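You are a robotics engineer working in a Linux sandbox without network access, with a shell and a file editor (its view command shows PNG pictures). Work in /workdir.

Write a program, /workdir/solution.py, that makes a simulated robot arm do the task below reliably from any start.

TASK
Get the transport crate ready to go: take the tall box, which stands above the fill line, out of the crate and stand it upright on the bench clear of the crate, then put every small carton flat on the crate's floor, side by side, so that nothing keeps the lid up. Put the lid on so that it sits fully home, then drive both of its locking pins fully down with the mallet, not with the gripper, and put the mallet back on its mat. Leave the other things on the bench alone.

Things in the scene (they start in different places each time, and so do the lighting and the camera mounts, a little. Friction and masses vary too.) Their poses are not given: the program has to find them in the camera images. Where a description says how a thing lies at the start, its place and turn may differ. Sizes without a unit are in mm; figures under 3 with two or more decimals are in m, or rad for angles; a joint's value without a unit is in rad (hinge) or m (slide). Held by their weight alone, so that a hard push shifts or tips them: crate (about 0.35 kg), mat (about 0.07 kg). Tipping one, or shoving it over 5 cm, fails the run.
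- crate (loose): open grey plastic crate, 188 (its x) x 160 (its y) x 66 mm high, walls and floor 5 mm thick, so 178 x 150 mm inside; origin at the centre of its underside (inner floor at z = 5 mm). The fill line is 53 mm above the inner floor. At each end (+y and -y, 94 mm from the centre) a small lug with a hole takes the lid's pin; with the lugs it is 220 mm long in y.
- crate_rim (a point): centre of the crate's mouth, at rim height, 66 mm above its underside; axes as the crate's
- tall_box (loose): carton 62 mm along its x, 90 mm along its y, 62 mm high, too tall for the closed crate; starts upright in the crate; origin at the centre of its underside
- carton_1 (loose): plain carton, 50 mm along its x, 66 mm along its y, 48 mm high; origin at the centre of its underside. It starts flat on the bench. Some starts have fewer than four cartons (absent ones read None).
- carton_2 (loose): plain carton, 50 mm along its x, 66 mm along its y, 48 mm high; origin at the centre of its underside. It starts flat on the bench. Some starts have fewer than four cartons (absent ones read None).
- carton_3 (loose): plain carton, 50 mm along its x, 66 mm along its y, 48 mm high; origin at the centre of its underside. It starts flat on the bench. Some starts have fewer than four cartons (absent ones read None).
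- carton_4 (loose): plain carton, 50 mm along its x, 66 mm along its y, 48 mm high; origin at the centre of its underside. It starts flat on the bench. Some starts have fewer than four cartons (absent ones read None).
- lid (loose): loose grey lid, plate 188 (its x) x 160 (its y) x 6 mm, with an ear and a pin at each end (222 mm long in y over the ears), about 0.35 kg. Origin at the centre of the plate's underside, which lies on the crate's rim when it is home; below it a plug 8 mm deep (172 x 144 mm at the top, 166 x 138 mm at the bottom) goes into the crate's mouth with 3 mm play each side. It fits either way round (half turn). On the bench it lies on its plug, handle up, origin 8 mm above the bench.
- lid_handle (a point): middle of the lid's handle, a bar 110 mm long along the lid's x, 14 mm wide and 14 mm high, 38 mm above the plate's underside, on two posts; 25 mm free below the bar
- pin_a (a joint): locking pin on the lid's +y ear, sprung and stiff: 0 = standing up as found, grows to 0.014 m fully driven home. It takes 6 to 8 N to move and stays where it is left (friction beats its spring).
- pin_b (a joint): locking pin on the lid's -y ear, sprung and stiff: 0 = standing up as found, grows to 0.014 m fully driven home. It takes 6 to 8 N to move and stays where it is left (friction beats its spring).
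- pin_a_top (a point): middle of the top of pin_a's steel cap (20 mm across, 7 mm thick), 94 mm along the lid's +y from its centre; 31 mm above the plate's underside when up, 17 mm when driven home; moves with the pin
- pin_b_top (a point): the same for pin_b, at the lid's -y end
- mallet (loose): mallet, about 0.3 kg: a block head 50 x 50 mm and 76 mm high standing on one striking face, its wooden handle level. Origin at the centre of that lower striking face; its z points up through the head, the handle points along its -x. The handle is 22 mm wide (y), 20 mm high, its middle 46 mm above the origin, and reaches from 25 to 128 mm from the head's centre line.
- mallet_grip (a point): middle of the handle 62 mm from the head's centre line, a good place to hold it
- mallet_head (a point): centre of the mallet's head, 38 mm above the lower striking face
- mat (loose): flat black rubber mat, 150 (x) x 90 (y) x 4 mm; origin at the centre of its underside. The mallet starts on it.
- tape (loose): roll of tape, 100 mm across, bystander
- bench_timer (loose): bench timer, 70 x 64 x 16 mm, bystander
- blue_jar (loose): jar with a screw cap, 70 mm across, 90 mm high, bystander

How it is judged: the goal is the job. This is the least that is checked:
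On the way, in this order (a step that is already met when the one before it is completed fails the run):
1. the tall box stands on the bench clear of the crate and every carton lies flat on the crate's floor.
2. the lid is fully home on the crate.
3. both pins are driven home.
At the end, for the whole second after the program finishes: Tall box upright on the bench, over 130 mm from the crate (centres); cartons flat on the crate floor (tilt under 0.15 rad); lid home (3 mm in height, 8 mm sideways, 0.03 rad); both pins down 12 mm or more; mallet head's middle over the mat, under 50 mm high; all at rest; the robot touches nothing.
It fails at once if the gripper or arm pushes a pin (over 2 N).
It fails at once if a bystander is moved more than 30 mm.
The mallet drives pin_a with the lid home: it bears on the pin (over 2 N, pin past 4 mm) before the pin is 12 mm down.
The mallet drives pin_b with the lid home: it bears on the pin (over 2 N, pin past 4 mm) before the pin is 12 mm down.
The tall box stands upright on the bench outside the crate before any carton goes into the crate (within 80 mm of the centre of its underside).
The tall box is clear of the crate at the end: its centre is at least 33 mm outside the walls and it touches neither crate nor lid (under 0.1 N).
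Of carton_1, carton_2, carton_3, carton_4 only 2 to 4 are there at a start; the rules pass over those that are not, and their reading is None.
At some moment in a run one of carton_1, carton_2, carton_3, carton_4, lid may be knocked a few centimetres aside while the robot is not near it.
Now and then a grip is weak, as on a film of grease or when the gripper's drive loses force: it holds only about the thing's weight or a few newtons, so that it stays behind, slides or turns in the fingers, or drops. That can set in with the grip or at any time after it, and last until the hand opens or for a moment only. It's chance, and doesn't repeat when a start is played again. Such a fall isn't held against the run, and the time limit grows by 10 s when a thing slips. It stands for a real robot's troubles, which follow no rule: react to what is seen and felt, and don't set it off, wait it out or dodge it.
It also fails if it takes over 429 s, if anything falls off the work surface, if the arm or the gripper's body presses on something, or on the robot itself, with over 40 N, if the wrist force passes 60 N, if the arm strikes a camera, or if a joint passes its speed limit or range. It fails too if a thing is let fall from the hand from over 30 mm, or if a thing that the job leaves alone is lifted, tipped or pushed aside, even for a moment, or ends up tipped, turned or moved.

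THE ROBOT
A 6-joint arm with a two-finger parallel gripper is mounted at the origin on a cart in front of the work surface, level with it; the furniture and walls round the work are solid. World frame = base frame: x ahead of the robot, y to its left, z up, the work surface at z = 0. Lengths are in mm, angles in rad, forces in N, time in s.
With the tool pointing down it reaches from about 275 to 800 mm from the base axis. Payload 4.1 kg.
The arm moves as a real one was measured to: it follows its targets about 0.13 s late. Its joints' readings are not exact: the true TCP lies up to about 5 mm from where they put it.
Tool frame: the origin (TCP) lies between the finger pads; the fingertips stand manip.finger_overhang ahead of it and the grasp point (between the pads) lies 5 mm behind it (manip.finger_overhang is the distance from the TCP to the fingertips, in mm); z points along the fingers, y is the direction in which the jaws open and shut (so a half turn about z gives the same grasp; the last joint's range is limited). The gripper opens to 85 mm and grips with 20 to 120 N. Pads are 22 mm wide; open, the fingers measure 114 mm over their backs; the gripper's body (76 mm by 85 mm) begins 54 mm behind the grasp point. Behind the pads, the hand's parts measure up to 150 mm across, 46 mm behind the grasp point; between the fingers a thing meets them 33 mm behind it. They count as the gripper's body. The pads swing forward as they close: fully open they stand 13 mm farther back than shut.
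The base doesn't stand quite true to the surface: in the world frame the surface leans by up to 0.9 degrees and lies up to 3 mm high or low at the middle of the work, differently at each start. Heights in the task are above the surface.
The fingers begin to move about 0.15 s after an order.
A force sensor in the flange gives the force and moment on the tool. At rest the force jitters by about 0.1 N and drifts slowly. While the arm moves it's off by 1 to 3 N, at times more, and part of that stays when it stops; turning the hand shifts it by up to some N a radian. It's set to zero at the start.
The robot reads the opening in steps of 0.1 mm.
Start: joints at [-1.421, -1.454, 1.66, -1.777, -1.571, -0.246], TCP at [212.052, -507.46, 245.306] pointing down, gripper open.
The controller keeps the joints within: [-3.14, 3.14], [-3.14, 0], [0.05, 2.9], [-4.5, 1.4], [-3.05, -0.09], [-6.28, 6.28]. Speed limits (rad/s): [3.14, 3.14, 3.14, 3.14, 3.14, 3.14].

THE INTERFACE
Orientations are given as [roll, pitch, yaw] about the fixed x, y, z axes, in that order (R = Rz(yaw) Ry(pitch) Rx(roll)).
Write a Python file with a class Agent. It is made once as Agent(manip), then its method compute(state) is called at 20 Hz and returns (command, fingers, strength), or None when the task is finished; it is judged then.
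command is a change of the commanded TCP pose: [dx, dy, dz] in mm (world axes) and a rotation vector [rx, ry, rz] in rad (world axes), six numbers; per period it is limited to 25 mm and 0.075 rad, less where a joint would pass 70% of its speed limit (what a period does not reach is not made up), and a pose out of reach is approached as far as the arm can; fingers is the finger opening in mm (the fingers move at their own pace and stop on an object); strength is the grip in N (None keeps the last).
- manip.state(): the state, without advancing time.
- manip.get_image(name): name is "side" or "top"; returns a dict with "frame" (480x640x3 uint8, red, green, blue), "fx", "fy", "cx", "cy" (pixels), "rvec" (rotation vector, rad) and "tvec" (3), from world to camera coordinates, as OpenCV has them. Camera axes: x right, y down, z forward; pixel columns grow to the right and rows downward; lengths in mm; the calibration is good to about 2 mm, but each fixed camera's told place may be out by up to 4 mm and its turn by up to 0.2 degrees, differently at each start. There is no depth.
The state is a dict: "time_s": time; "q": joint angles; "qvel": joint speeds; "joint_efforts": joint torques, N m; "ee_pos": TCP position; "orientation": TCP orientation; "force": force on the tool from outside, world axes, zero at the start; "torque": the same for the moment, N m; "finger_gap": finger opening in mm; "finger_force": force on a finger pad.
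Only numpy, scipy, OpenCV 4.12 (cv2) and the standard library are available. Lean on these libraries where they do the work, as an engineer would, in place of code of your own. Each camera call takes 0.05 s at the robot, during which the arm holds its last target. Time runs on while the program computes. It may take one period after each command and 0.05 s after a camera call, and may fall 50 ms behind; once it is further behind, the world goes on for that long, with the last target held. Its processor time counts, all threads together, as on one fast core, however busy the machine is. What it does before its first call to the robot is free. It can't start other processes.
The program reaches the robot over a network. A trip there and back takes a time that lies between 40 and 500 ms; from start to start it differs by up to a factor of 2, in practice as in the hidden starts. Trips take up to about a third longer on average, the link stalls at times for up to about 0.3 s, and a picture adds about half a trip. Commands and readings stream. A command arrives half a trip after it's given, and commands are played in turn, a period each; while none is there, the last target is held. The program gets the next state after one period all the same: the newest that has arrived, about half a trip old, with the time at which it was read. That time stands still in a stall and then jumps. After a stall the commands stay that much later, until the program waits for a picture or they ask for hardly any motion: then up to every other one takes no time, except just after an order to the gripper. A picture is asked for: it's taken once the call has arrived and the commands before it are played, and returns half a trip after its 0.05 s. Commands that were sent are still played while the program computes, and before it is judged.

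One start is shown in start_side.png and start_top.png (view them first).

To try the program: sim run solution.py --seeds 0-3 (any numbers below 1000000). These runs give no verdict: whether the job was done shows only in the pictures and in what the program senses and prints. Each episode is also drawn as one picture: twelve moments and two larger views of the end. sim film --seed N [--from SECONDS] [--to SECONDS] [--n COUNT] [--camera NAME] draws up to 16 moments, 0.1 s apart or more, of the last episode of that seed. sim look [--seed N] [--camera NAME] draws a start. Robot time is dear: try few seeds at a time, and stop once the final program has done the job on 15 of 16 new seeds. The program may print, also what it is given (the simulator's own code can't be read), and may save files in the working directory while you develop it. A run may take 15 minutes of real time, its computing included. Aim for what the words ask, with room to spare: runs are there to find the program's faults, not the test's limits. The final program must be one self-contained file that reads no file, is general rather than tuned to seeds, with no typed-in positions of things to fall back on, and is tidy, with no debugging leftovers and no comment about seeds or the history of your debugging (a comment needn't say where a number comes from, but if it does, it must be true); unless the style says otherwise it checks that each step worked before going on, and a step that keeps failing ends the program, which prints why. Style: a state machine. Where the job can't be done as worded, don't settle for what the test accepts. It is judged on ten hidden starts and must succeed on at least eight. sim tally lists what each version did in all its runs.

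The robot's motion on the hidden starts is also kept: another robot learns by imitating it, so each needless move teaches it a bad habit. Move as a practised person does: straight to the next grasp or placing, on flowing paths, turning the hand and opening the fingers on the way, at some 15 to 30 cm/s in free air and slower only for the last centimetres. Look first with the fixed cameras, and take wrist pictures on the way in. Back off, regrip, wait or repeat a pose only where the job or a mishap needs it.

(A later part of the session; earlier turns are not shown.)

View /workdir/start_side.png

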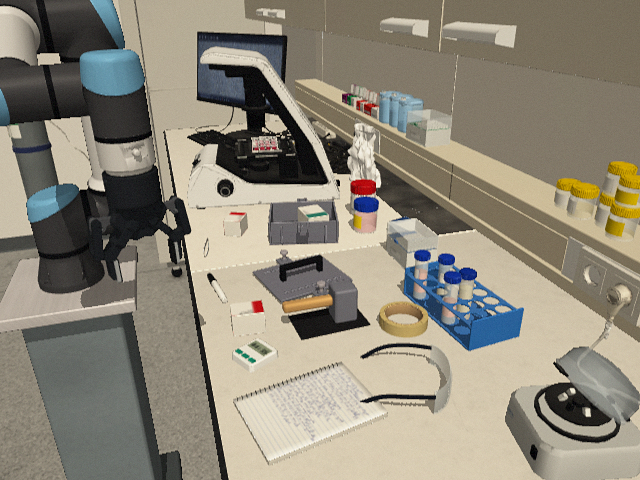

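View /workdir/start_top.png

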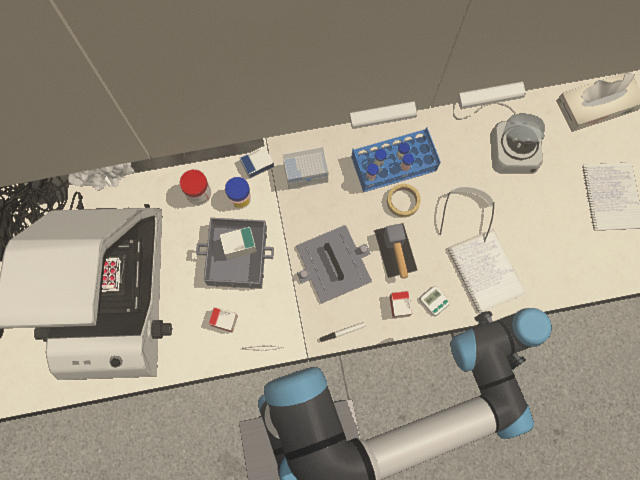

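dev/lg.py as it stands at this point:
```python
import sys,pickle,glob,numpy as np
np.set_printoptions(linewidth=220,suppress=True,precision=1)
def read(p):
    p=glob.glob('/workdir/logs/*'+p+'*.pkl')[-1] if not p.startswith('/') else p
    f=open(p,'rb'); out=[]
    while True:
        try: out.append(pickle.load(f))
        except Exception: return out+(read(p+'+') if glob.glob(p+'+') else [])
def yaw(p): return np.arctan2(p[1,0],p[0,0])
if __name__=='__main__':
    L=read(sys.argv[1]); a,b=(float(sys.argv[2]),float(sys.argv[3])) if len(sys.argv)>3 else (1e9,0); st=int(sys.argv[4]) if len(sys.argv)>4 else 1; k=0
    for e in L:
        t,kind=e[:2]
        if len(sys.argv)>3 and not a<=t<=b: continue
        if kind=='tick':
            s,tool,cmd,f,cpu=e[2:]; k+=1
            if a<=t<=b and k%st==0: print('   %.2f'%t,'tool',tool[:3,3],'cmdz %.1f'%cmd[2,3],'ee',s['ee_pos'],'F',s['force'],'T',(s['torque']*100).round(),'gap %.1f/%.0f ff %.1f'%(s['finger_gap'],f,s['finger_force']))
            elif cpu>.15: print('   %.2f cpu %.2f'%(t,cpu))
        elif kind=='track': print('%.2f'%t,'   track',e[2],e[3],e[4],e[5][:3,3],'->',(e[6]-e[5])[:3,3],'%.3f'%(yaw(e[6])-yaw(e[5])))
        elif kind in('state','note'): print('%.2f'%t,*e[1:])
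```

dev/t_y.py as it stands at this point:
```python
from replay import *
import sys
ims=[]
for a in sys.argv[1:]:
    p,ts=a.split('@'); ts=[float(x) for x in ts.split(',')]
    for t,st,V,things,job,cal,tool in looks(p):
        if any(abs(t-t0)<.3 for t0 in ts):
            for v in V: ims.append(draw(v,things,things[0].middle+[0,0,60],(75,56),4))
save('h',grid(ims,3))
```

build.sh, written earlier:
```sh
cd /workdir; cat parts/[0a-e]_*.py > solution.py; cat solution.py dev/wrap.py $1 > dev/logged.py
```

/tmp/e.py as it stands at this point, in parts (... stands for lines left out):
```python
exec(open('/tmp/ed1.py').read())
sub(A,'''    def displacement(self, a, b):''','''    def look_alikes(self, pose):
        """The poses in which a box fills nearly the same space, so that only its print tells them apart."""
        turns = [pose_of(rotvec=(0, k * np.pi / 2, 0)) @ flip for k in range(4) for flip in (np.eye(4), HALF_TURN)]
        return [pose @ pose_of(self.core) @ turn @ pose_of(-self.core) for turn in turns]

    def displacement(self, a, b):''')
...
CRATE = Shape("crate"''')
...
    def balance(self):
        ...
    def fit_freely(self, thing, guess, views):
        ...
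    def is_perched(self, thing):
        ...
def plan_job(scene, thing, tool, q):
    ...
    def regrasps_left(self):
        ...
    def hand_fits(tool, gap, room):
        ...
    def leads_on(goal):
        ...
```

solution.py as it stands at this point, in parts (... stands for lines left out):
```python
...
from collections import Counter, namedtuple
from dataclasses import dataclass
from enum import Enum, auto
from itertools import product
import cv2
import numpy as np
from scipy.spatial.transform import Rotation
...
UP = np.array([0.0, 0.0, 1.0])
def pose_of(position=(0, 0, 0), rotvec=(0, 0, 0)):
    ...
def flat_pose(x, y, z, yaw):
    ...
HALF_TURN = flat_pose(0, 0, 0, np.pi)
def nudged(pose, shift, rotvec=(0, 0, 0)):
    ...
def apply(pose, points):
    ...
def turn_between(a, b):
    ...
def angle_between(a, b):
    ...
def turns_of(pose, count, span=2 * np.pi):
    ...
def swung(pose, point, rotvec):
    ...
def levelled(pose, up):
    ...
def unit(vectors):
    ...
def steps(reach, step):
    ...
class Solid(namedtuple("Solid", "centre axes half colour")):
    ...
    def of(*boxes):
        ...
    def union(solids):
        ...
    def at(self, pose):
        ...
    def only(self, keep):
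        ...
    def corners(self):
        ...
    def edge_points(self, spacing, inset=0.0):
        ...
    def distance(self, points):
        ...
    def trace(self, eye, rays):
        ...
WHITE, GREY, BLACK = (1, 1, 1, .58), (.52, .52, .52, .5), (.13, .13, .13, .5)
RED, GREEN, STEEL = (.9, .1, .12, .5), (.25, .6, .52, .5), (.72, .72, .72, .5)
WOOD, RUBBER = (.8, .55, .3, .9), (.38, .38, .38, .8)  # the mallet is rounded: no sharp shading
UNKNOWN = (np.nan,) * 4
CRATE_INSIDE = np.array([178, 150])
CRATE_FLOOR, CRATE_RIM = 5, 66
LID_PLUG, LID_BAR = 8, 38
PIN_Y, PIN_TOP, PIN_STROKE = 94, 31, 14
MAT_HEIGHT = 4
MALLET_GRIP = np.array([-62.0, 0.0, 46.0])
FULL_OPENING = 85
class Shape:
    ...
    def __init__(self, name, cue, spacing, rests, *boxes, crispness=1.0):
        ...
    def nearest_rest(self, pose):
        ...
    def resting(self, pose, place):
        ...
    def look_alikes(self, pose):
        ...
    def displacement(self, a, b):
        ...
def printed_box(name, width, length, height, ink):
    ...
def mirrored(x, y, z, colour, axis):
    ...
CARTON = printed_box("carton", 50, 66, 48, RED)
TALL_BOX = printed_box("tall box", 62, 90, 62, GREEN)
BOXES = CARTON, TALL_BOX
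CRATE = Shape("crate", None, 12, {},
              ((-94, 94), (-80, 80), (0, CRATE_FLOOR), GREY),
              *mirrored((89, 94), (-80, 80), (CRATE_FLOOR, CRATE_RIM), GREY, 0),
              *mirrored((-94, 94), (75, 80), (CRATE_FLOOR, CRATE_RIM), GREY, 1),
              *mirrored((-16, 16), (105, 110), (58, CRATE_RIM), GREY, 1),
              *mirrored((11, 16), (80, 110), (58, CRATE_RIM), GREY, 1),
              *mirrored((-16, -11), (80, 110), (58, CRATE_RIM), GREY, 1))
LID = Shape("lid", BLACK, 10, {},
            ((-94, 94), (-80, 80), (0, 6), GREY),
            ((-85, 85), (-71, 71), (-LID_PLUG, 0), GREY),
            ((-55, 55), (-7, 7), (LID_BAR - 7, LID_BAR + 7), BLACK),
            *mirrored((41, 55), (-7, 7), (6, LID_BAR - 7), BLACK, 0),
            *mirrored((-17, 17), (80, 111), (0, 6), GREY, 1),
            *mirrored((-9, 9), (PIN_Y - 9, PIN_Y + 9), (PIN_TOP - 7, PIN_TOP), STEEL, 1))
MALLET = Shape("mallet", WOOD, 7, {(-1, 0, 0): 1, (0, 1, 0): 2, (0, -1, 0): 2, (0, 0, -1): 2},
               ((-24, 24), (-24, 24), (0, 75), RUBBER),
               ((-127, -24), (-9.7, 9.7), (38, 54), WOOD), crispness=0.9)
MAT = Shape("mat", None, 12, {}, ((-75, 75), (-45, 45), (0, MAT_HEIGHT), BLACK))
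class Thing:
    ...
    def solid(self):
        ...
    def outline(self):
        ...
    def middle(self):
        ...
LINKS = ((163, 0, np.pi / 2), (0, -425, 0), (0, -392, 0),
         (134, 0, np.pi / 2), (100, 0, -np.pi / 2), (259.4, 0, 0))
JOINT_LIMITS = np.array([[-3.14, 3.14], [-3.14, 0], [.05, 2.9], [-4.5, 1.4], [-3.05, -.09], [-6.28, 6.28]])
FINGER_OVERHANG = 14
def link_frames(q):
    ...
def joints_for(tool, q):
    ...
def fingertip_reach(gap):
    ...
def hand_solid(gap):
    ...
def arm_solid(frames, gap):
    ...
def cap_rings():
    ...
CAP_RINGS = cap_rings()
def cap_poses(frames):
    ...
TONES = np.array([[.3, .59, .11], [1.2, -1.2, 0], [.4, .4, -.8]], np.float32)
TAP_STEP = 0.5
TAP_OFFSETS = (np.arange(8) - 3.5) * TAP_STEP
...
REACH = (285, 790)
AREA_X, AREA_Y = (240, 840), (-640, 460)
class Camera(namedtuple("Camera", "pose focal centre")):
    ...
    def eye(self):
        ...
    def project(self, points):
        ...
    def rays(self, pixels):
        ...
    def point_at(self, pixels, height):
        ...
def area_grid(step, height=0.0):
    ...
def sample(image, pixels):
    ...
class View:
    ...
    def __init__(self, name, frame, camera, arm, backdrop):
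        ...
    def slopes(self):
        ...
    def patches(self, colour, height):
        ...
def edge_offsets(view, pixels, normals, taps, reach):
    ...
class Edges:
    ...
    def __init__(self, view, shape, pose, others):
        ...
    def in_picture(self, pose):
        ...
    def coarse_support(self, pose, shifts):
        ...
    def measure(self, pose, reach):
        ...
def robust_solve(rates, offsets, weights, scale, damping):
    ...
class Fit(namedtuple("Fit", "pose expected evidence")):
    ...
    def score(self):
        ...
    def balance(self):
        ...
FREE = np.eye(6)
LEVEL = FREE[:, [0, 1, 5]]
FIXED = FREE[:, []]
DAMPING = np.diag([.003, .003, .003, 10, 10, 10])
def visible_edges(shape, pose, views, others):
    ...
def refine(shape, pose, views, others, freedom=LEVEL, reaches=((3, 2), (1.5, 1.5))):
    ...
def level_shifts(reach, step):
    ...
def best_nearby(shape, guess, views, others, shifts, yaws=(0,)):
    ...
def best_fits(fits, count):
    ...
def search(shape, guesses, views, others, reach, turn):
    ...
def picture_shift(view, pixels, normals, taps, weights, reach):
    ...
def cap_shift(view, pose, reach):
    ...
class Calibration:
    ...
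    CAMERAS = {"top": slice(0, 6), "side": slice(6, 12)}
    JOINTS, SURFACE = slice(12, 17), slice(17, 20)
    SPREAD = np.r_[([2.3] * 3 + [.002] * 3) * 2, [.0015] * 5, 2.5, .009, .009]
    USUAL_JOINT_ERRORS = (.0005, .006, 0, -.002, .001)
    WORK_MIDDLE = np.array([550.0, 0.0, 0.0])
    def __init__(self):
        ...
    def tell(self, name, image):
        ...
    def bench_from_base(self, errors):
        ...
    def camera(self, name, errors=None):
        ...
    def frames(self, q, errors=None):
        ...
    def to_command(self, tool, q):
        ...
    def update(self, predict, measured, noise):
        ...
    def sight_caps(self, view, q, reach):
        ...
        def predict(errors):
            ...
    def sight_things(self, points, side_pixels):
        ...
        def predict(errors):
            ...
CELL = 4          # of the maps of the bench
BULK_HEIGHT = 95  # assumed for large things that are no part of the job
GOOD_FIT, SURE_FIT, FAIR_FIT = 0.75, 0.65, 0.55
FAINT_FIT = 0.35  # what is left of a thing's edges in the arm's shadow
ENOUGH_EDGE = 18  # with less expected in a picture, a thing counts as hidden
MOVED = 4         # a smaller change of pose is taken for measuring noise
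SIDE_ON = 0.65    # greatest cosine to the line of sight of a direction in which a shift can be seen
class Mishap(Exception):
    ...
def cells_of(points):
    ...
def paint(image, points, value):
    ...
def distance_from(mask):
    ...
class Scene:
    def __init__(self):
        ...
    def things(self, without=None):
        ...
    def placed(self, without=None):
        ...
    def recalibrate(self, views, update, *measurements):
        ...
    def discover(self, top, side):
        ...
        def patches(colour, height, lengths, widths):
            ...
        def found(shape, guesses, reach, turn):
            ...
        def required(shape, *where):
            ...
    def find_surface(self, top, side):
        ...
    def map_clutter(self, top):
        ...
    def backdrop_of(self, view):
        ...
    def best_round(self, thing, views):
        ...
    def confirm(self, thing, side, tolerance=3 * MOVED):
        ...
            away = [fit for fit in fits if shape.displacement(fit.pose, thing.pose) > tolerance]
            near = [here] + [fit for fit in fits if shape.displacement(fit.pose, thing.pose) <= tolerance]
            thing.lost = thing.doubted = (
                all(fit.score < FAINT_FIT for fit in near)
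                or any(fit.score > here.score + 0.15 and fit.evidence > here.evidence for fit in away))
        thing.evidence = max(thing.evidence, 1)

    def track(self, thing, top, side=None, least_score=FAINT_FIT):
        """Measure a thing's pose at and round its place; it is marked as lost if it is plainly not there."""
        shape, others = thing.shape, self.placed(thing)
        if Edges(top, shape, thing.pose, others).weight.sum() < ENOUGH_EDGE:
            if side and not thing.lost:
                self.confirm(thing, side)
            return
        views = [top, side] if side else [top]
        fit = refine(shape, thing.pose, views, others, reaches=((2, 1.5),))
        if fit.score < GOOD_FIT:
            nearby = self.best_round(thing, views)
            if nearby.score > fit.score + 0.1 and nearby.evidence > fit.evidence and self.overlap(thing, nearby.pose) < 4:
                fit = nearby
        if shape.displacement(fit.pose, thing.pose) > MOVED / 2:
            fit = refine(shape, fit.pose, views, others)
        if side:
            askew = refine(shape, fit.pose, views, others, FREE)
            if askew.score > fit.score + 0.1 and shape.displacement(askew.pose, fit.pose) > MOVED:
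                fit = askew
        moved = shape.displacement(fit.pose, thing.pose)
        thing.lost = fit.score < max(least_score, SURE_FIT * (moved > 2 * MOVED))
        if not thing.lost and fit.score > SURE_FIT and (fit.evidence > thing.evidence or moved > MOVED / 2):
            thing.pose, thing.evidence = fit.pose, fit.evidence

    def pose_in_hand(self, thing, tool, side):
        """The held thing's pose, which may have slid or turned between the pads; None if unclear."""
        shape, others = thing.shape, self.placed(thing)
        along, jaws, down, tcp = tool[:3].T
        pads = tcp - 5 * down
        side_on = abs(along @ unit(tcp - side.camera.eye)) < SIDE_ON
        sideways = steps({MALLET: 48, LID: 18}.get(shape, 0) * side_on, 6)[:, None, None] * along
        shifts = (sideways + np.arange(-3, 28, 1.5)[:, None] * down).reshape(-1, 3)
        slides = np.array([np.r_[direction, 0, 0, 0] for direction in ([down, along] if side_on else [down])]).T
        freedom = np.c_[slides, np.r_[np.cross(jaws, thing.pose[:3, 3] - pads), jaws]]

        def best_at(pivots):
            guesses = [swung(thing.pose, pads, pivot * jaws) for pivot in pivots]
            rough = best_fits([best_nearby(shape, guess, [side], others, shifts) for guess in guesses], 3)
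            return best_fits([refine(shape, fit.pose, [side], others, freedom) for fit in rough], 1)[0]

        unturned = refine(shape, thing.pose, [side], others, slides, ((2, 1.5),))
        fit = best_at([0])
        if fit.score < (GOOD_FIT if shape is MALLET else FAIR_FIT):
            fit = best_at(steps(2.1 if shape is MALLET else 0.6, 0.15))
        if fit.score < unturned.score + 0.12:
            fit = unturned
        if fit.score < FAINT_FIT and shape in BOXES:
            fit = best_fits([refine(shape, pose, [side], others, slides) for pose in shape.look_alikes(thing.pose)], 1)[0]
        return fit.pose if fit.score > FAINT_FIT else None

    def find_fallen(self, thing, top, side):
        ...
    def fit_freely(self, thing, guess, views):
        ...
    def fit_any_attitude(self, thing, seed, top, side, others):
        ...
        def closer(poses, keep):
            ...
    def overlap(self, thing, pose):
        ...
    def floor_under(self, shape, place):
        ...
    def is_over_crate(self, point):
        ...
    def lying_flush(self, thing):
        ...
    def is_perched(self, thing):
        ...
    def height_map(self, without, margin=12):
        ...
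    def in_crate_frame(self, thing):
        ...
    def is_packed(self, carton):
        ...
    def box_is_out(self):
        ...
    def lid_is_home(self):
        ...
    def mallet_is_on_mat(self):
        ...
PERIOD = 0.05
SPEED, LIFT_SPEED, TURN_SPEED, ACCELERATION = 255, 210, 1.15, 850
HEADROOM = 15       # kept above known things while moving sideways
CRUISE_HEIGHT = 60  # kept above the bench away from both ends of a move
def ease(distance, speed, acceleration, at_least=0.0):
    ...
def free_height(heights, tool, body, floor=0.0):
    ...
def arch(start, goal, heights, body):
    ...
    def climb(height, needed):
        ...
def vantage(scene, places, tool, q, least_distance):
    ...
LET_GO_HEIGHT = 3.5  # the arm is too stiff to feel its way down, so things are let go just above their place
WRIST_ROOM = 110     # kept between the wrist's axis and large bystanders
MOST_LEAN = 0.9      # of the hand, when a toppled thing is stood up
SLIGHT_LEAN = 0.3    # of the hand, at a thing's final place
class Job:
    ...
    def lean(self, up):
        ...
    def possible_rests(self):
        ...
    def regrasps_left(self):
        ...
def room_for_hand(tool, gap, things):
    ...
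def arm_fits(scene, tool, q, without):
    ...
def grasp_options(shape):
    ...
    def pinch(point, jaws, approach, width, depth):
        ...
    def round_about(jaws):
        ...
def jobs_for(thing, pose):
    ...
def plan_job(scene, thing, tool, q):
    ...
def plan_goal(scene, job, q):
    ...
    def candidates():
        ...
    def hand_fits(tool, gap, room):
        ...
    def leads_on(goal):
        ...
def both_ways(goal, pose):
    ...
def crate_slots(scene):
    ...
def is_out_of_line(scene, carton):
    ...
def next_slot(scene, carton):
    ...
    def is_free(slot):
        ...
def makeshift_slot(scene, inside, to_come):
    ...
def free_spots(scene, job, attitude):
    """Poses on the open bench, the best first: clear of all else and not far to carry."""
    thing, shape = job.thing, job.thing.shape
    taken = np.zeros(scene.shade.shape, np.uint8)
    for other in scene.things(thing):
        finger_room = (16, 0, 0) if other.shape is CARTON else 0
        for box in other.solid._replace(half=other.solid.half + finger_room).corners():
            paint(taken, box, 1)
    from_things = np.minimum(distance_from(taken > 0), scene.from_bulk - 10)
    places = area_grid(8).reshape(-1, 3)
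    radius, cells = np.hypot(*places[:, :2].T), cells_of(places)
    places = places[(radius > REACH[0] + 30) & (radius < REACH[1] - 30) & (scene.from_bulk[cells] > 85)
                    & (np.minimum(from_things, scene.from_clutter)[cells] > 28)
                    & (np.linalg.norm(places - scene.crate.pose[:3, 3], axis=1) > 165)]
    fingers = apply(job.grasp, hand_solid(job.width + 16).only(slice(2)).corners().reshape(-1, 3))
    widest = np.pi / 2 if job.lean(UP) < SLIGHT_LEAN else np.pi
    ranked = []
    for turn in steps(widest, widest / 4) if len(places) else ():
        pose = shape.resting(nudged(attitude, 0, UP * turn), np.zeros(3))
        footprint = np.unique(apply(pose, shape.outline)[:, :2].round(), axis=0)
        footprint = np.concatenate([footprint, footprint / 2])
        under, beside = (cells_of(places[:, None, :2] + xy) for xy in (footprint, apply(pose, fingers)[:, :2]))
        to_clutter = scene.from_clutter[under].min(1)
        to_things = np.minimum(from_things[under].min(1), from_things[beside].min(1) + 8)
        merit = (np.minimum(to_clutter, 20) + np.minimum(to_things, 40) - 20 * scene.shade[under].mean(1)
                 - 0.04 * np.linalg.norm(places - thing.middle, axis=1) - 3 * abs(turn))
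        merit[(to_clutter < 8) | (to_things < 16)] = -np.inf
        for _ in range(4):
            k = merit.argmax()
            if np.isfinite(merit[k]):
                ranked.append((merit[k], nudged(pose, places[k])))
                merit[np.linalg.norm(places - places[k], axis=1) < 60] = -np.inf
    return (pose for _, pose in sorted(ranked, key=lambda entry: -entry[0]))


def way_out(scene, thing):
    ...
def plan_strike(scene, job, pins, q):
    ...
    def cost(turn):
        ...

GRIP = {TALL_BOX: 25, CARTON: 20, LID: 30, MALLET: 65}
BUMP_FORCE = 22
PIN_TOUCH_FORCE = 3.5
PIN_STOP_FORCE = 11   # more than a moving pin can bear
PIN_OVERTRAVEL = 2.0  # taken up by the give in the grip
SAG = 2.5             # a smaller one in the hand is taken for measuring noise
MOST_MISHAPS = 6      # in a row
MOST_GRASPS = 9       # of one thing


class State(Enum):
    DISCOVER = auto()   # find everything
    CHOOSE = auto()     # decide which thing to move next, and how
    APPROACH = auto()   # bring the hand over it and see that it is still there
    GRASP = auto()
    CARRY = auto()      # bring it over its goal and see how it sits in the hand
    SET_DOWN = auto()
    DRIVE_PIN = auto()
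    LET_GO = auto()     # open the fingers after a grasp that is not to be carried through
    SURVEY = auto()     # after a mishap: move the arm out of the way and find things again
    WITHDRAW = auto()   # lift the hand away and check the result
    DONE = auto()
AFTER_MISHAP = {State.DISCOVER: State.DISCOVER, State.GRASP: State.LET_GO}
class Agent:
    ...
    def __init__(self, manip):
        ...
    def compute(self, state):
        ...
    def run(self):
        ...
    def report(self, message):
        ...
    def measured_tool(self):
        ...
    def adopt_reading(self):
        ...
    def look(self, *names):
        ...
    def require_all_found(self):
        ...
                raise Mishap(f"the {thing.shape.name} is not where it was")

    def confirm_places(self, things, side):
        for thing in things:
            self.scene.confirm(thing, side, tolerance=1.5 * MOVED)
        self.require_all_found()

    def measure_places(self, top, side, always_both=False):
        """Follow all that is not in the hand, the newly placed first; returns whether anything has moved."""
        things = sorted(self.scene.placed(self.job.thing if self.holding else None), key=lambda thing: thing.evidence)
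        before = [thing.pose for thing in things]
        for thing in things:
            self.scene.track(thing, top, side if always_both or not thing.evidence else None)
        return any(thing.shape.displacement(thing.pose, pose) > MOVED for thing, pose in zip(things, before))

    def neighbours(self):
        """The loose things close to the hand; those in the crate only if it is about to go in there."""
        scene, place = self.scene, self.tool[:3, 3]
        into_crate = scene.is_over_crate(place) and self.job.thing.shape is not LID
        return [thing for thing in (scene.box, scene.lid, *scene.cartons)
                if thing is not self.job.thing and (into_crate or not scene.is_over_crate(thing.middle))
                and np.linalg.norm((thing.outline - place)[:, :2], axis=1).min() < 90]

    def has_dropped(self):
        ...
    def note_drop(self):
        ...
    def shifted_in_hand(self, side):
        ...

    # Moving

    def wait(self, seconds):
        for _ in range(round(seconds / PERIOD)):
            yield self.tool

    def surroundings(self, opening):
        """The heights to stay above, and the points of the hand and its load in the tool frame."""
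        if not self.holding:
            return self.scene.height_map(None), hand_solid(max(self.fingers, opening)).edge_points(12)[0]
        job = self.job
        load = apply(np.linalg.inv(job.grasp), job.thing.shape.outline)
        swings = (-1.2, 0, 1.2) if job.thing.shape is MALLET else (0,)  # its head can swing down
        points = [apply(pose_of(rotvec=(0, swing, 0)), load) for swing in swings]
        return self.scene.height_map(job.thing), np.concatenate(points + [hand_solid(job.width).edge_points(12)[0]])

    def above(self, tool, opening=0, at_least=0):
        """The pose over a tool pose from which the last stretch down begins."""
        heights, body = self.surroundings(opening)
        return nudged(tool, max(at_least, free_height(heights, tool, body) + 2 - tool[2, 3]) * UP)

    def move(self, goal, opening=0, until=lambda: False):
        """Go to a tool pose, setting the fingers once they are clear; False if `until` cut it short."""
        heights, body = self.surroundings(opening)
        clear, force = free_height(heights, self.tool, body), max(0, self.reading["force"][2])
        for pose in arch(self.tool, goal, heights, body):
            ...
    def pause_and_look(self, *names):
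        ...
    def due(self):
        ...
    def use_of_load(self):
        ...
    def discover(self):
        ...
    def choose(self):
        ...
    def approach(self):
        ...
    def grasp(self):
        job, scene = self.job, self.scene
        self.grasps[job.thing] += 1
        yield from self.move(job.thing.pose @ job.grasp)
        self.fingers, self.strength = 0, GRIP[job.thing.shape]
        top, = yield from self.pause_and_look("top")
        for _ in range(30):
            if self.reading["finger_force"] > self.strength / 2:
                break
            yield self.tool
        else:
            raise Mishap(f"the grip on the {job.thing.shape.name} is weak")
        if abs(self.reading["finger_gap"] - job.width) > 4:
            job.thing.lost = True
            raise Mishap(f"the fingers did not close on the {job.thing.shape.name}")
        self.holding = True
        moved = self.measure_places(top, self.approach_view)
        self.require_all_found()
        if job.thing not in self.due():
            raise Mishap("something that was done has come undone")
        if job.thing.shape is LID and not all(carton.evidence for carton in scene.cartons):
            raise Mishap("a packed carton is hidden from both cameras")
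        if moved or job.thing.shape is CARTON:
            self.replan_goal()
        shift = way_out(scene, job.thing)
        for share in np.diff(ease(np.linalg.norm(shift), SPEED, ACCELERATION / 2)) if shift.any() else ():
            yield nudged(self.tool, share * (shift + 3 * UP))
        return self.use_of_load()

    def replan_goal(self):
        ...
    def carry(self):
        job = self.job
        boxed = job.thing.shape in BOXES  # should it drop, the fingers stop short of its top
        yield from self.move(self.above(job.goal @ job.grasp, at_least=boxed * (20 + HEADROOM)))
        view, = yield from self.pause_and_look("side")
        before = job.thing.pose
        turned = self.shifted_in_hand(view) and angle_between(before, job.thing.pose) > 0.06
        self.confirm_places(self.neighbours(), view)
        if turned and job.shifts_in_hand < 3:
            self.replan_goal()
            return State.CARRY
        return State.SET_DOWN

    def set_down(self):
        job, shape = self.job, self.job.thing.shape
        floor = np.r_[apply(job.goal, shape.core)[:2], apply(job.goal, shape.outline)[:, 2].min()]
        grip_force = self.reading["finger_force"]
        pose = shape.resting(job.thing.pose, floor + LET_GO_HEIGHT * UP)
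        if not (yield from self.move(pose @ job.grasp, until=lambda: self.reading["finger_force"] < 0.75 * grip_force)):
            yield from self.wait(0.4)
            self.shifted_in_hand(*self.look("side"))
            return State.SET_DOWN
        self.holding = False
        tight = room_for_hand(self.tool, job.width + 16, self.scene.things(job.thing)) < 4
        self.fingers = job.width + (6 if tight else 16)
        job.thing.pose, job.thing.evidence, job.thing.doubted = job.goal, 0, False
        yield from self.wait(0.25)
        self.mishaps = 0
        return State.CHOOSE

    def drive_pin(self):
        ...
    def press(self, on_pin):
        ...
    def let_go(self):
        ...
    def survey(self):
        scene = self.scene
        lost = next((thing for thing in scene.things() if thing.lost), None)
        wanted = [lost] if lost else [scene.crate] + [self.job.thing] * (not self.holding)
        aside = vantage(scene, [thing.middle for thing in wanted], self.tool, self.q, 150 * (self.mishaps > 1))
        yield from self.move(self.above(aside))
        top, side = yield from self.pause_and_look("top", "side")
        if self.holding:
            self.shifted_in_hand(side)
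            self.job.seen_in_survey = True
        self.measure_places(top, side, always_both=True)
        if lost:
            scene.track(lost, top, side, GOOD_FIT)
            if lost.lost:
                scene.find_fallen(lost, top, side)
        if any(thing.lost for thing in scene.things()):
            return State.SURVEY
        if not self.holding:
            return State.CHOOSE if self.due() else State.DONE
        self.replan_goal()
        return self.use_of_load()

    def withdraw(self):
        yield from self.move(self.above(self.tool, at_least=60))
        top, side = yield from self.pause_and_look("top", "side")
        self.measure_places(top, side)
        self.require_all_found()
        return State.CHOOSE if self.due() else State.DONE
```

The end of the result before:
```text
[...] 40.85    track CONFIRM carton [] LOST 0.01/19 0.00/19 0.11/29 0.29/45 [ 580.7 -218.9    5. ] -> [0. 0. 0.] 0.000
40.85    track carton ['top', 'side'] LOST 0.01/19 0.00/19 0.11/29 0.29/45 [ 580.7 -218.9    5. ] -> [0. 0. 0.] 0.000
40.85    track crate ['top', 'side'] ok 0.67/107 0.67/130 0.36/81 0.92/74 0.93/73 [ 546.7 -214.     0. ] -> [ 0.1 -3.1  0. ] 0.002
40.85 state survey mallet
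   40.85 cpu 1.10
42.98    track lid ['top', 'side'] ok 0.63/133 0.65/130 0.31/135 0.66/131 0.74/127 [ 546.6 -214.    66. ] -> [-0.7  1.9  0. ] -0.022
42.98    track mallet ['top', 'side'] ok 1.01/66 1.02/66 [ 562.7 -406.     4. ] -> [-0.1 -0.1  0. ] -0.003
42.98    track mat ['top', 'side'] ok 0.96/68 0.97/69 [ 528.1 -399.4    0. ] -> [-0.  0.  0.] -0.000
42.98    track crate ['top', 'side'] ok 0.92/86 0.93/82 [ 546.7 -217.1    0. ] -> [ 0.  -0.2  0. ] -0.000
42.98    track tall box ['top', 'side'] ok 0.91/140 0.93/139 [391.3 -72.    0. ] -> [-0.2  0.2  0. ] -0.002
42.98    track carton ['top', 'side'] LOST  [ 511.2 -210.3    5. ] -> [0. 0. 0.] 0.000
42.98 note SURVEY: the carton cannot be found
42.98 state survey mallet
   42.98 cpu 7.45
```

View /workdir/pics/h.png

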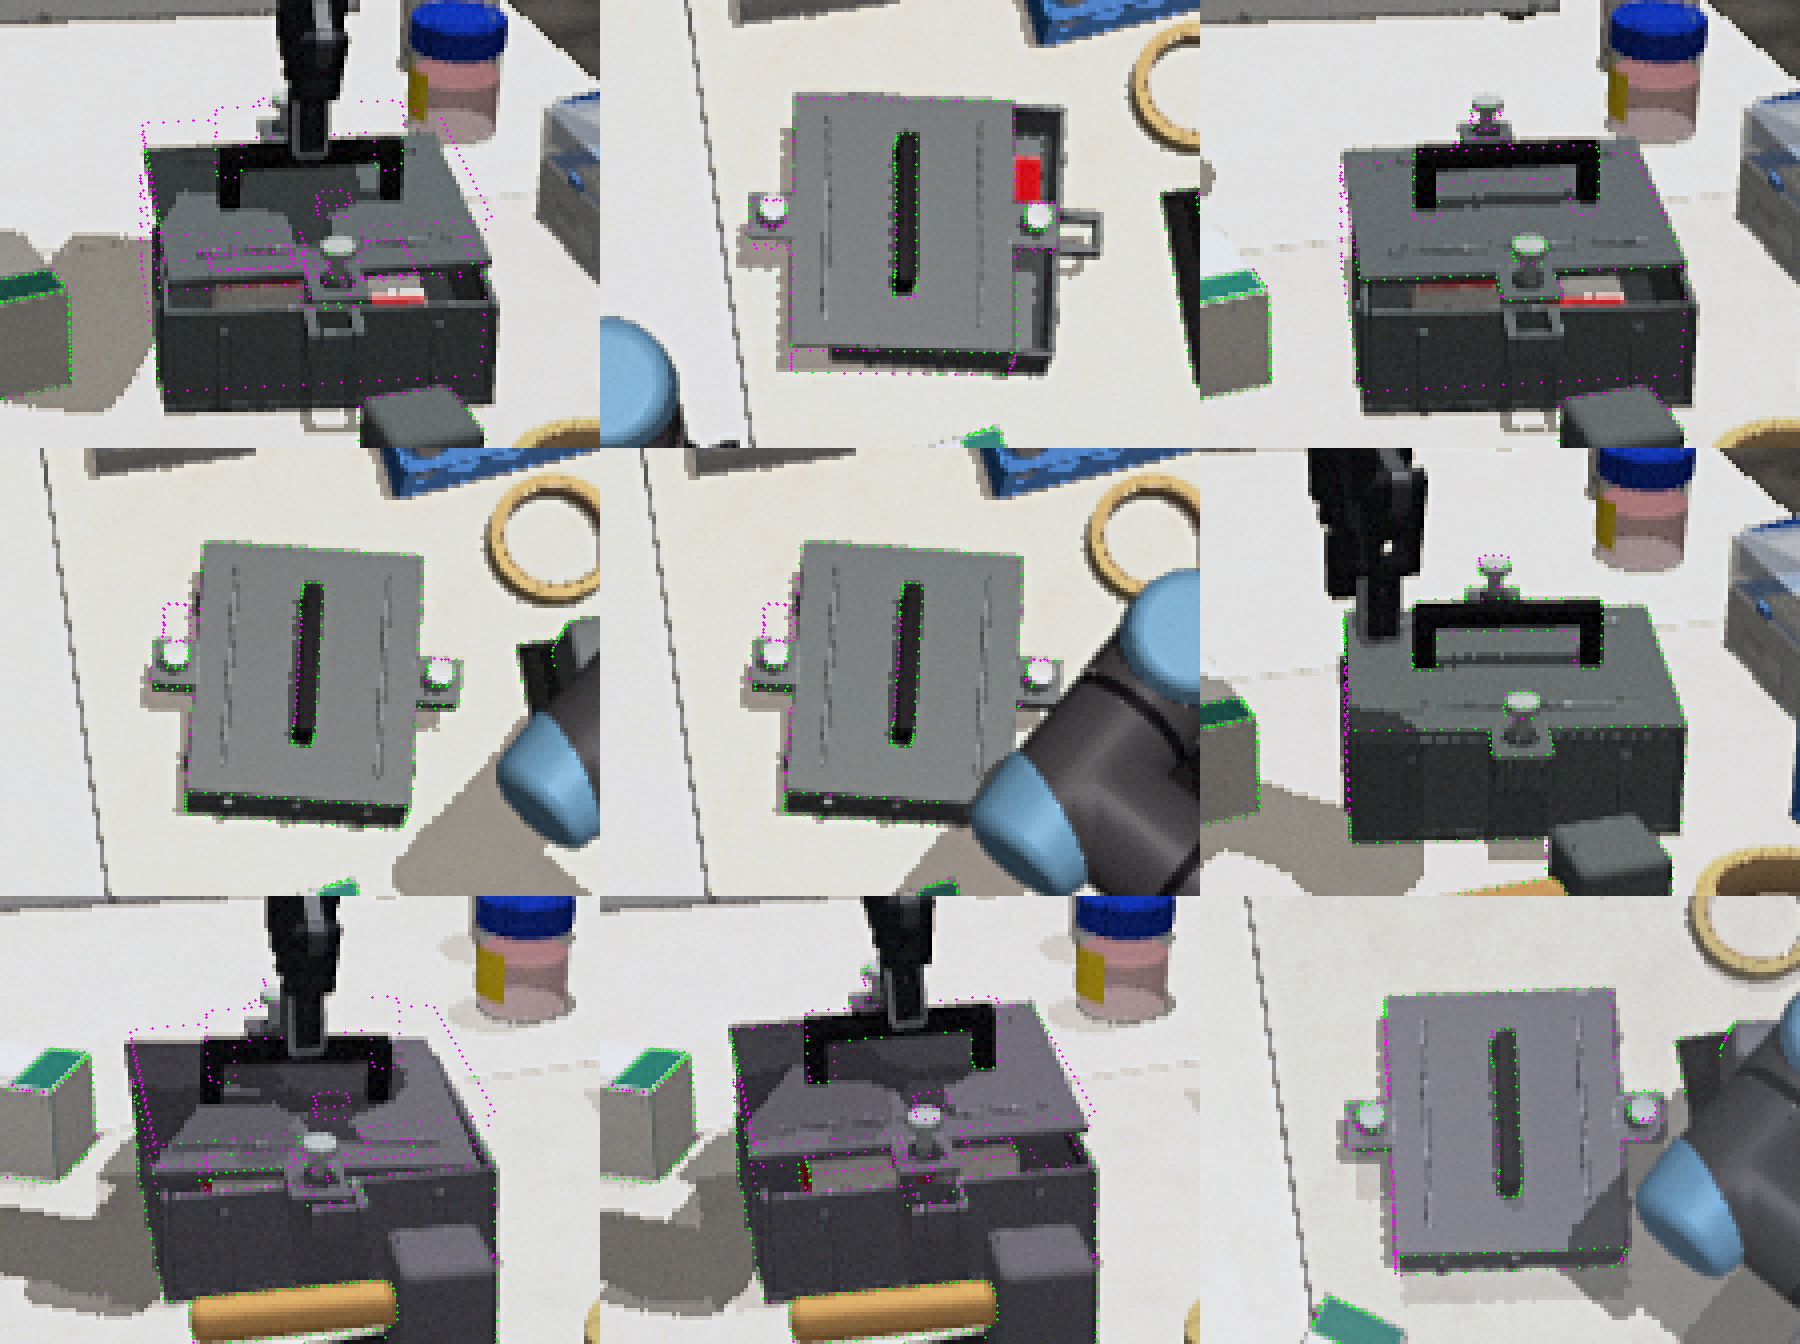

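```bash
cd /workdir; cat > /tmp/e.py <<'E'
exec(open('/tmp/ed1.py').read())
between(E,"    def surroundings(","    def above(",'''    def surroundings(self, opening):
        """The heights to stay above, and the points of the hand and its load in the tool frame."""
        if not self.holding:
            gaps = np.linspace(min(self.fingers, opening or self.fingers), max(self.fingers, opening), 3)
            between = Solid.of(((-11, 11), (-gaps[0] / 2, gaps[0] / 2), (0, fingertip_reach(gaps[0])), UNKNOWN))
            return self.scene.height_map(None), Solid.union([between, *map(hand_solid, gaps)]).edge_points(12)[0]
        job = self.job
        load = apply(np.linalg.inv(job.grasp), job.thing.shape.outline)
        if job.thing.shape is MALLET:  # its head can swing down
            points = [apply(pose_of(rotvec=(0, swing, 0)), load) for swing in (-1.2, 0, 1.2)]
        else:
            points = [load + (0, 0, SLIDE_ROOM)]
        return self.scene.height_map(job.thing), np.concatenate(points + [hand_solid(job.width).edge_points(12)[0]])

''')
sub(E,'''        boxed = job.thing.shape in BOXES  # should it drop, the fingers stop short of its top
        yield from self.move(self.above(job.goal @ job.grasp, at_least=boxed * (20 + HEADROOM)))
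''','''        yield from self.move(self.above(job.goal @ job.grasp))
''')
sub(E,'''SAG = 2.5 ''','''SLIDE_ROOM = 14       # extra headroom for a load, which may slide down to the fingertips
SAG = 2.5 ''')
between(E,"    def measure_places(","    def neighbours(",'')
sub(E,"moved = self.measure_places(top, self.approach_view)","moved = scene.follow(top, self.approach_view, job.thing)")
sub(E,"self.measure_places(top, side, always_both=True)","scene.follow(top, side, self.job.thing if self.holding else None, always_both=True)")
sub(E,'''        top, side = yield from self.pause_and_look("top", "side")
        self.measure_places(top, side)
''','''        self.scene.follow(*(yield from self.pause_and_look("top", "side")))
''')
sub(C,"    def pose_in_hand(",'''    def follow(self, top, side, held=None, always_both=False):
        """Measure all that is not held, what is newly placed in both views; returns whether anything has moved."""
        before = {thing: thing.pose for thing in self.placed(held)}
        packed = [carton for carton in self.cartons if carton is not held and self.is_packed(carton)]
        covered = self.is_over_crate(self.lid.middle)

        def measure(*things):
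            for thing in things:
                if thing in before and not (covered and thing in packed):
                    self.track(thing, top, side if always_both or not thing.evidence else None)

        def has_moved(thing):
            return thing in before and thing.shape.displacement(thing.pose, before[thing]) > MOVED

        measure(self.lid, self.crate)
        if has_moved(self.crate):
            for carton in packed:
                carton.pose = self.crate.pose @ np.linalg.inv(before[self.crate]) @ carton.pose
            measure(self.lid)
        measure(self.box, self.mat, self.mallet, *sorted(self.cartons, key=lambda carton: carton.evidence))
        return any(map(has_moved, before))

    def pose_in_hand(''')
sub(C,"def track(self, thing, top, side=None, least_score=FAINT_FIT):","def track(self, thing, top, side=None):")
sub(C,'''        thing.lost = fit.score < max(least_score, SURE_FIT * (moved > 2 * MOVED))
''','''        unsure = moved > 2 * MOVED or not thing.evidence
        thing.lost = fit.score < (GOOD_FIT if thing.lost else SURE_FIT if unsure else FAIR_FIT)
''')
sub(C,"            if side and not thing.lost:\n","            if side and not thing.lost:\n")
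sub(E,"scene.track(lost, top, side, GOOD_FIT)","scene.track(lost, top, side)")
sub(E,'''        pose = shape.resting(job.thing.pose, floor + LET_GO_HEIGHT * UP)
''','''        attitude = job.goal if angle_between(job.goal, job.thing.pose) < SLIGHT_TURN else job.thing.pose
        pose = shape.resting(attitude, floor + LET_GO_HEIGHT * UP)
''')
sub(E,"angle_between(before, job.thing.pose) > 0.06","angle_between(before, job.thing.pose) > SLIGHT_TURN")
sub(E,'''MOST_MISHAPS = 6 ''','''SLIGHT_TURN = 0.08    # in the hand, made good on the way down
MOST_MISHAPS = 6 ''')
sub(D,'''                 - 0.04 * np.linalg.norm(places - thing.middle, axis=1) - 3 * abs(turn))''','''                 - 0.04 * np.linalg.norm(places - thing.middle, axis=1) - 3 * abs(turn) - 0.2 * near_edge)''')
sub(D,'''    ranked = []
''','''    near_edge = np.maximum(0, AREA_X[0] + 160 - places[:, 0])
    ranked = []
''')
E
python /tmp/e.py; sh build.sh; python -m pyflakes solution.py; cd dev; export OMP_NUM_THREADS=1 OPENBLAS_NUM_THREADS=1; python lg.py 262_270 | awk '$1>36' | grep -v "track.*'top'\] ok.*0. 0. 0.\]" | cut -c1-170; python t_y.py 262_270@43.9,46.5,47,57.5,58,75.5,76
```

View /workdir/pics/film_53_10.png

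```text
38.88    track CONFIRM carton [] ok 0.68/128 0.74/128 0.74/128 0.73/129 [ 399.  -351.5    0. ] -> [0. 0. 0.] 0.000
38.88 state grasp carton
   38.88 cpu 0.18
40.47    track carton ['top', 'side'] ok 0.85/123 0.84/112 [580.  210.9   5. ] -> [0.1 0.3 0. ] 0.005
40.47 state carry carton
43.88    track INHAND carton [] 0.62/59 0.66/56 [567.8 139.6  83. ] -> [0.  0.  0.2] 0.000
43.88    track CONFIRM carton [] ok 0.69/77 0.68/77 0.68/77 0.67/74 [649.  198.7   5. ] -> [0. 0. 0.] 0.000
43.88    track CONFIRM carton [] LOST 0.12/38 0.14/38 0.59/6 0.54/8 [580.1 211.2   5. ] -> [0. 0. 0.] 0.000
43.88    track CONFIRM carton [] ok 0.64/13 [636.3 127.3   5. ] -> [0. 0. 0.] 0.000
43.88 note CARRY: the carton is not where it was
43.88 state survey carton
   43.88 cpu 0.31
46.57    track INHAND carton [] 0.51/63 0.51/63 0.51/63 0.51/63 0.54/60 [540.1 -40.  141. ] -> [-0.   0.   0.1] 0.000
46.57    track mallet ['top', 'side'] ok 0.99/70 0.99/70 [ 578.8 -432.     4. ] -> [-0.5  0.4  0. ] -0.001
46.57    track mat ['top', 'side'] ok 0.92/60 0.93/59 [ 538.4 -419.2    0. ] -> [0.4 0.4 0. ] 0.003
46.57    track CONFIRM tall box [] ok 0.78/148 [642.1 -17.1   0. ] -> [0. 0. 0.] 0.000
46.57    track tall box ['top', 'side'] ok 0.78/148 [642.1 -17.1   0. ] -> [0. 0. 0.] 0.000
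46.57    track carton ['top', 'side'] ok 0.92/81 0.95/78 [636.3 127.4   5. ] -> [-0. -0.  0.] -0.001
46.57    track lid ['top', 'side'] ok 0.80/146 0.81/146 [ 615.4 -253.     8. ] -> [0. 0. 0.] 0.000
46.57    track carton ['top', 'side'] ok 0.85/166 0.85/167 [649.  198.7   5. ] -> [0. 0. 0.] 0.000
46.57    track crate ['top', 'side'] ok 0.87/214 0.87/213 [608.5 169.4   0. ] -> [0. 0. 0.] 0.000
46.57    track carton ['top', 'side'] ok 0.84/169 0.84/154 [580.2 211.2   5. ] -> [0.2 0.1 0. ] -0.014
46.57 state carry carton
   46.57 cpu 0.44
48.64    track INHAND carton [] 0.57/59 0.63/56 [567.9 139.6  82.9] -> [ 0.  -0.  -0.1] 0.000
48.64    track CONFIRM carton [] ok 0.68/77 0.68/77 0.68/77 0.67/74 [649.  198.7   5. ] -> [0. 0. 0.] 0.000
48.64    track CONFIRM carton [] ok 0.11/35 [580.3 211.2   5. ] -> [0. 0. 0.] 0.000
48.64    track CONFIRM carton [] ok 0.64/14 [636.3 127.3   5. ] -> [0. 0. 0.] 0.000
48.64 state set_down carton
   48.64 cpu 0.17
50.00 state choose carton
50.00 state approach lid
53.28    track CONFIRM lid [] ok 0.47/62 0.55/62 0.57/63 0.34/63 [ 615.4 -253.     8. ] -> [0. 0. 0.] 0.000
53.28 state grasp lid
   53.28 cpu 0.28
54.18    track carton ['top', 'side'] ok 0.86/129 0.85/105 [567.9 139.7   5. ] -> [-0.4 -0.4  0. ] -0.012
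54.18 state carry lid
55.28 note CARRY: the lid slipped out of the fingers
55.28 state survey lid
55.54 note INJECT
57.67    track CONFIRM tall box [] ok 0.86/148 [642.1 -17.1   0. ] -> [0. 0. 0.] 0.000
57.67    track tall box ['top', 'side'] ok 0.86/148 [642.1 -17.1   0. ] -> [0. 0. 0.] 0.000
57.67    track mat ['top', 'side'] ok 0.92/59 0.93/59 [ 538.9 -418.9    0. ] -> [0. 0. 0.] 0.000
57.67    track mallet ['top', 'side'] ok 0.85/79 0.86/80 [ 578.4 -431.6    4. ] -> [0. 0. 0.] 0.000
57.67    track carton ['top', 'side'] ok 0.92/85 0.95/82 [636.3 127.4   5. ] -> [-0.1  0.   0. ] 0.003
57.67    track carton ['top', 'side'] ok 0.87/176 0.88/167 [567.5 139.3   5. ] -> [0.1 0.1 0. ] -0.001
57.67    track carton ['top', 'side'] ok 0.87/197 0.87/191 [580.3 211.3   5. ] -> [-0.1  0.3  0. ] -0.003
57.67    track carton ['top', 'side'] ok 0.85/199 0.85/202 [649.  198.7   5. ] -> [0. 0. 0.] 0.000
57.67    track crate ['top', 'side'] ok 0.89/228 0.90/226 [608.5 169.4   0. ] -> [-0.3 -0.1  0. ] 0.001
57.67    track lid ['top', 'side'] ok 0.81/173 0.82/171 0.84/169 [ 615.1 -238.9    8. ] -> [ 0.2 -4.8  0. ] -0.005
57.67 state choose lid
57.67 state approach lid
   57.67 cpu 0.44
60.02    track CONFIRM lid [] ok 0.60/79 0.60/79 0.61/80 0.21/79 [ 615.5 -243.7    8. ] -> [0. 0. 0.] 0.000
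60.02 state grasp lid
   60.02 cpu 0.30
61.71 state carry lid
64.68    track INHAND lid [] 0.67/46 0.64/49 [608.2 169.2  91. ] -> [-0.2  0.   0.3] 0.000
64.68 state set_down lid
65.58 state choose lid
65.58 state approach mallet
69.31    track CONFIRM mallet [] ok 0.73/39 0.74/39 0.71/38 0.66/36 [ 578.5 -431.6    4. ] -> [0. 0. 0.] 0.000
69.31 state grasp mallet
   69.31 cpu 0.19
70.90    track lid ['top', 'side'] ok 0.93/66 0.90/56 [608.3 169.2  66. ] -> [0.3 0.  0. ] -0.006
70.90 state drive_pin mallet
   70.90 cpu 0.43
72.28 note INJECT
73.33 note DRIVE_PIN: the mallet slipped out of the fingers
73.33 state survey mallet
75.62    track tall box ['top', 'side'] ok 0.92/208 0.92/208 0.93/204 [642.2 -17.2   0. ] -> [-0.3  2.7  0. ] 0.025
75.62    track mat ['top', 'side'] ok 0.97/78 0.97/78 [ 539.  -419.1    0. ] -> [-0.  -0.1  0. ] -0.000
75.62    track lid ['top', 'side'] ok 0.87/135 0.89/125 [608.4 169.1  66. ] -> [-0.1 -0.1  0. ] 0.001
75.62    track CONFIRM carton [] ok 0.00/0 [636.4 127.3   5. ] -> [0. 0. 0.] 0.000
75.62    track carton ['top', 'side'] ok 0.00/0 [636.4 127.3   5. ] -> [0. 0. 0.] 0.000
75.62    track CONFIRM carton [] ok 0.00/0 [567.7 139.3   5. ] -> [0. 0. 0.] 0.000
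75.62    track carton ['top', 'side'] ok 0.00/0 [567.7 139.3   5. ] -> [0. 0. 0.] 0.000
75.62    track CONFIRM carton [] ok 0.00/0 [580.3 211.5   5. ] -> [0. 0. 0.] 0.000
75.62    track carton ['top', 'side'] ok 0.00/0 [580.3 211.5   5. ] -> [0. 0. 0.] 0.000
75.62    track CONFIRM carton [] ok 0.00/0 [649.1 198.6   5. ] -> [0. 0. 0.] 0.000
75.62    track carton ['top', 'side'] ok 0.00/0 [649.1 198.6   5. ] -> [0. 0. 0.] 0.000
75.62    track crate ['top', 'side'] ok 0.84/99 0.82/101 0.85/96 [608.3 169.1   0. ] -> [-1.  -0.8  0. ] 0.011
75.62    track mallet ['top', 'side'] ok 0.04/94 0.23/94 0.10/120 0.24/94 0.86/93 [ 586.7 -179.4    0. ] -> [-80.   89.6   0.4] 1.040
75.62 state choose mallet
75.62 state approach mallet
   75.62 cpu 0.63
78.02    track CONFIRM mallet [] ok 0.68/24 0.67/24 0.67/25 0.24/32 [506.7 -89.8   0.4] -> [0. 0. 0.] 0.000
78.02 state grasp mallet
   78.02 cpu 0.16
78.89    track crate ['top'] ok 0.90/63 0.92/58 [607.3 168.3   0. ] -> [1.8 1.  0. ] -0.017
78.89    track tall box ['top'] ok 0.91/60 0.91/60 [641.9 -14.6   0. ] -> [ 0.3 -2.6  0. ] -0.026
78.89 state drive_pin mallet
   78.89 cpu 0.41
81.62    track CONFIRM lid [] ok 0.72/63 0.73/63 0.72/64 0.38/51 [608.3 169.   66. ] -> [0. 0. 0.] 0.000
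81.62    track INHAND mallet [] 0.84/15 0.84/15 [592.   76.4 138.2] -> [-1.3  1.6 -0.3] 0.000
   81.62 cpu 0.31
83.92 state drive_pin mallet
   83.92 cpu 0.17
86.30    track CONFIRM lid [] ok 0.74/77 0.75/77 0.72/80 0.27/63 [608.3 168.9  66. ] -> [0. 0. 0.] 0.000
86.30    track INHAND mallet [] 0.90/10 0.92/11 [624.6 261.5 172.5] -> [ 0.7 -0.9 -0.8] 0.000
   86.30 cpu 0.37
89.18 state carry mallet
93.56    track INHAND mallet [] 0.96/43 0.93/41 [ 579.3 -431.8   73.2] -> [-2.6  0.5  0.3] 0.000
93.56 state set_down mallet
94.41 state choose mallet
94.41 state withdraw mallet
96.68    track CONFIRM mallet [] ok 0.74/41 0.75/41 0.73/41 0.70/40 [ 579.4 -432.     4. ] -> [0. 0. 0.] 0.000
96.68    track mallet ['top', 'side'] ok 0.74/41 0.75/41 0.73/41 0.70/40 [ 579.4 -432.     4. ] -> [0. 0. 0.] 0.000
96.68    track crate ['top'] ok 0.92/58 [609.  169.2   0. ] -> [ 0. -0.  0.] 0.000
96.68 note the crate is packed, closed and locked, and the mallet is on its mat
   96.68 cpu 0.26
```

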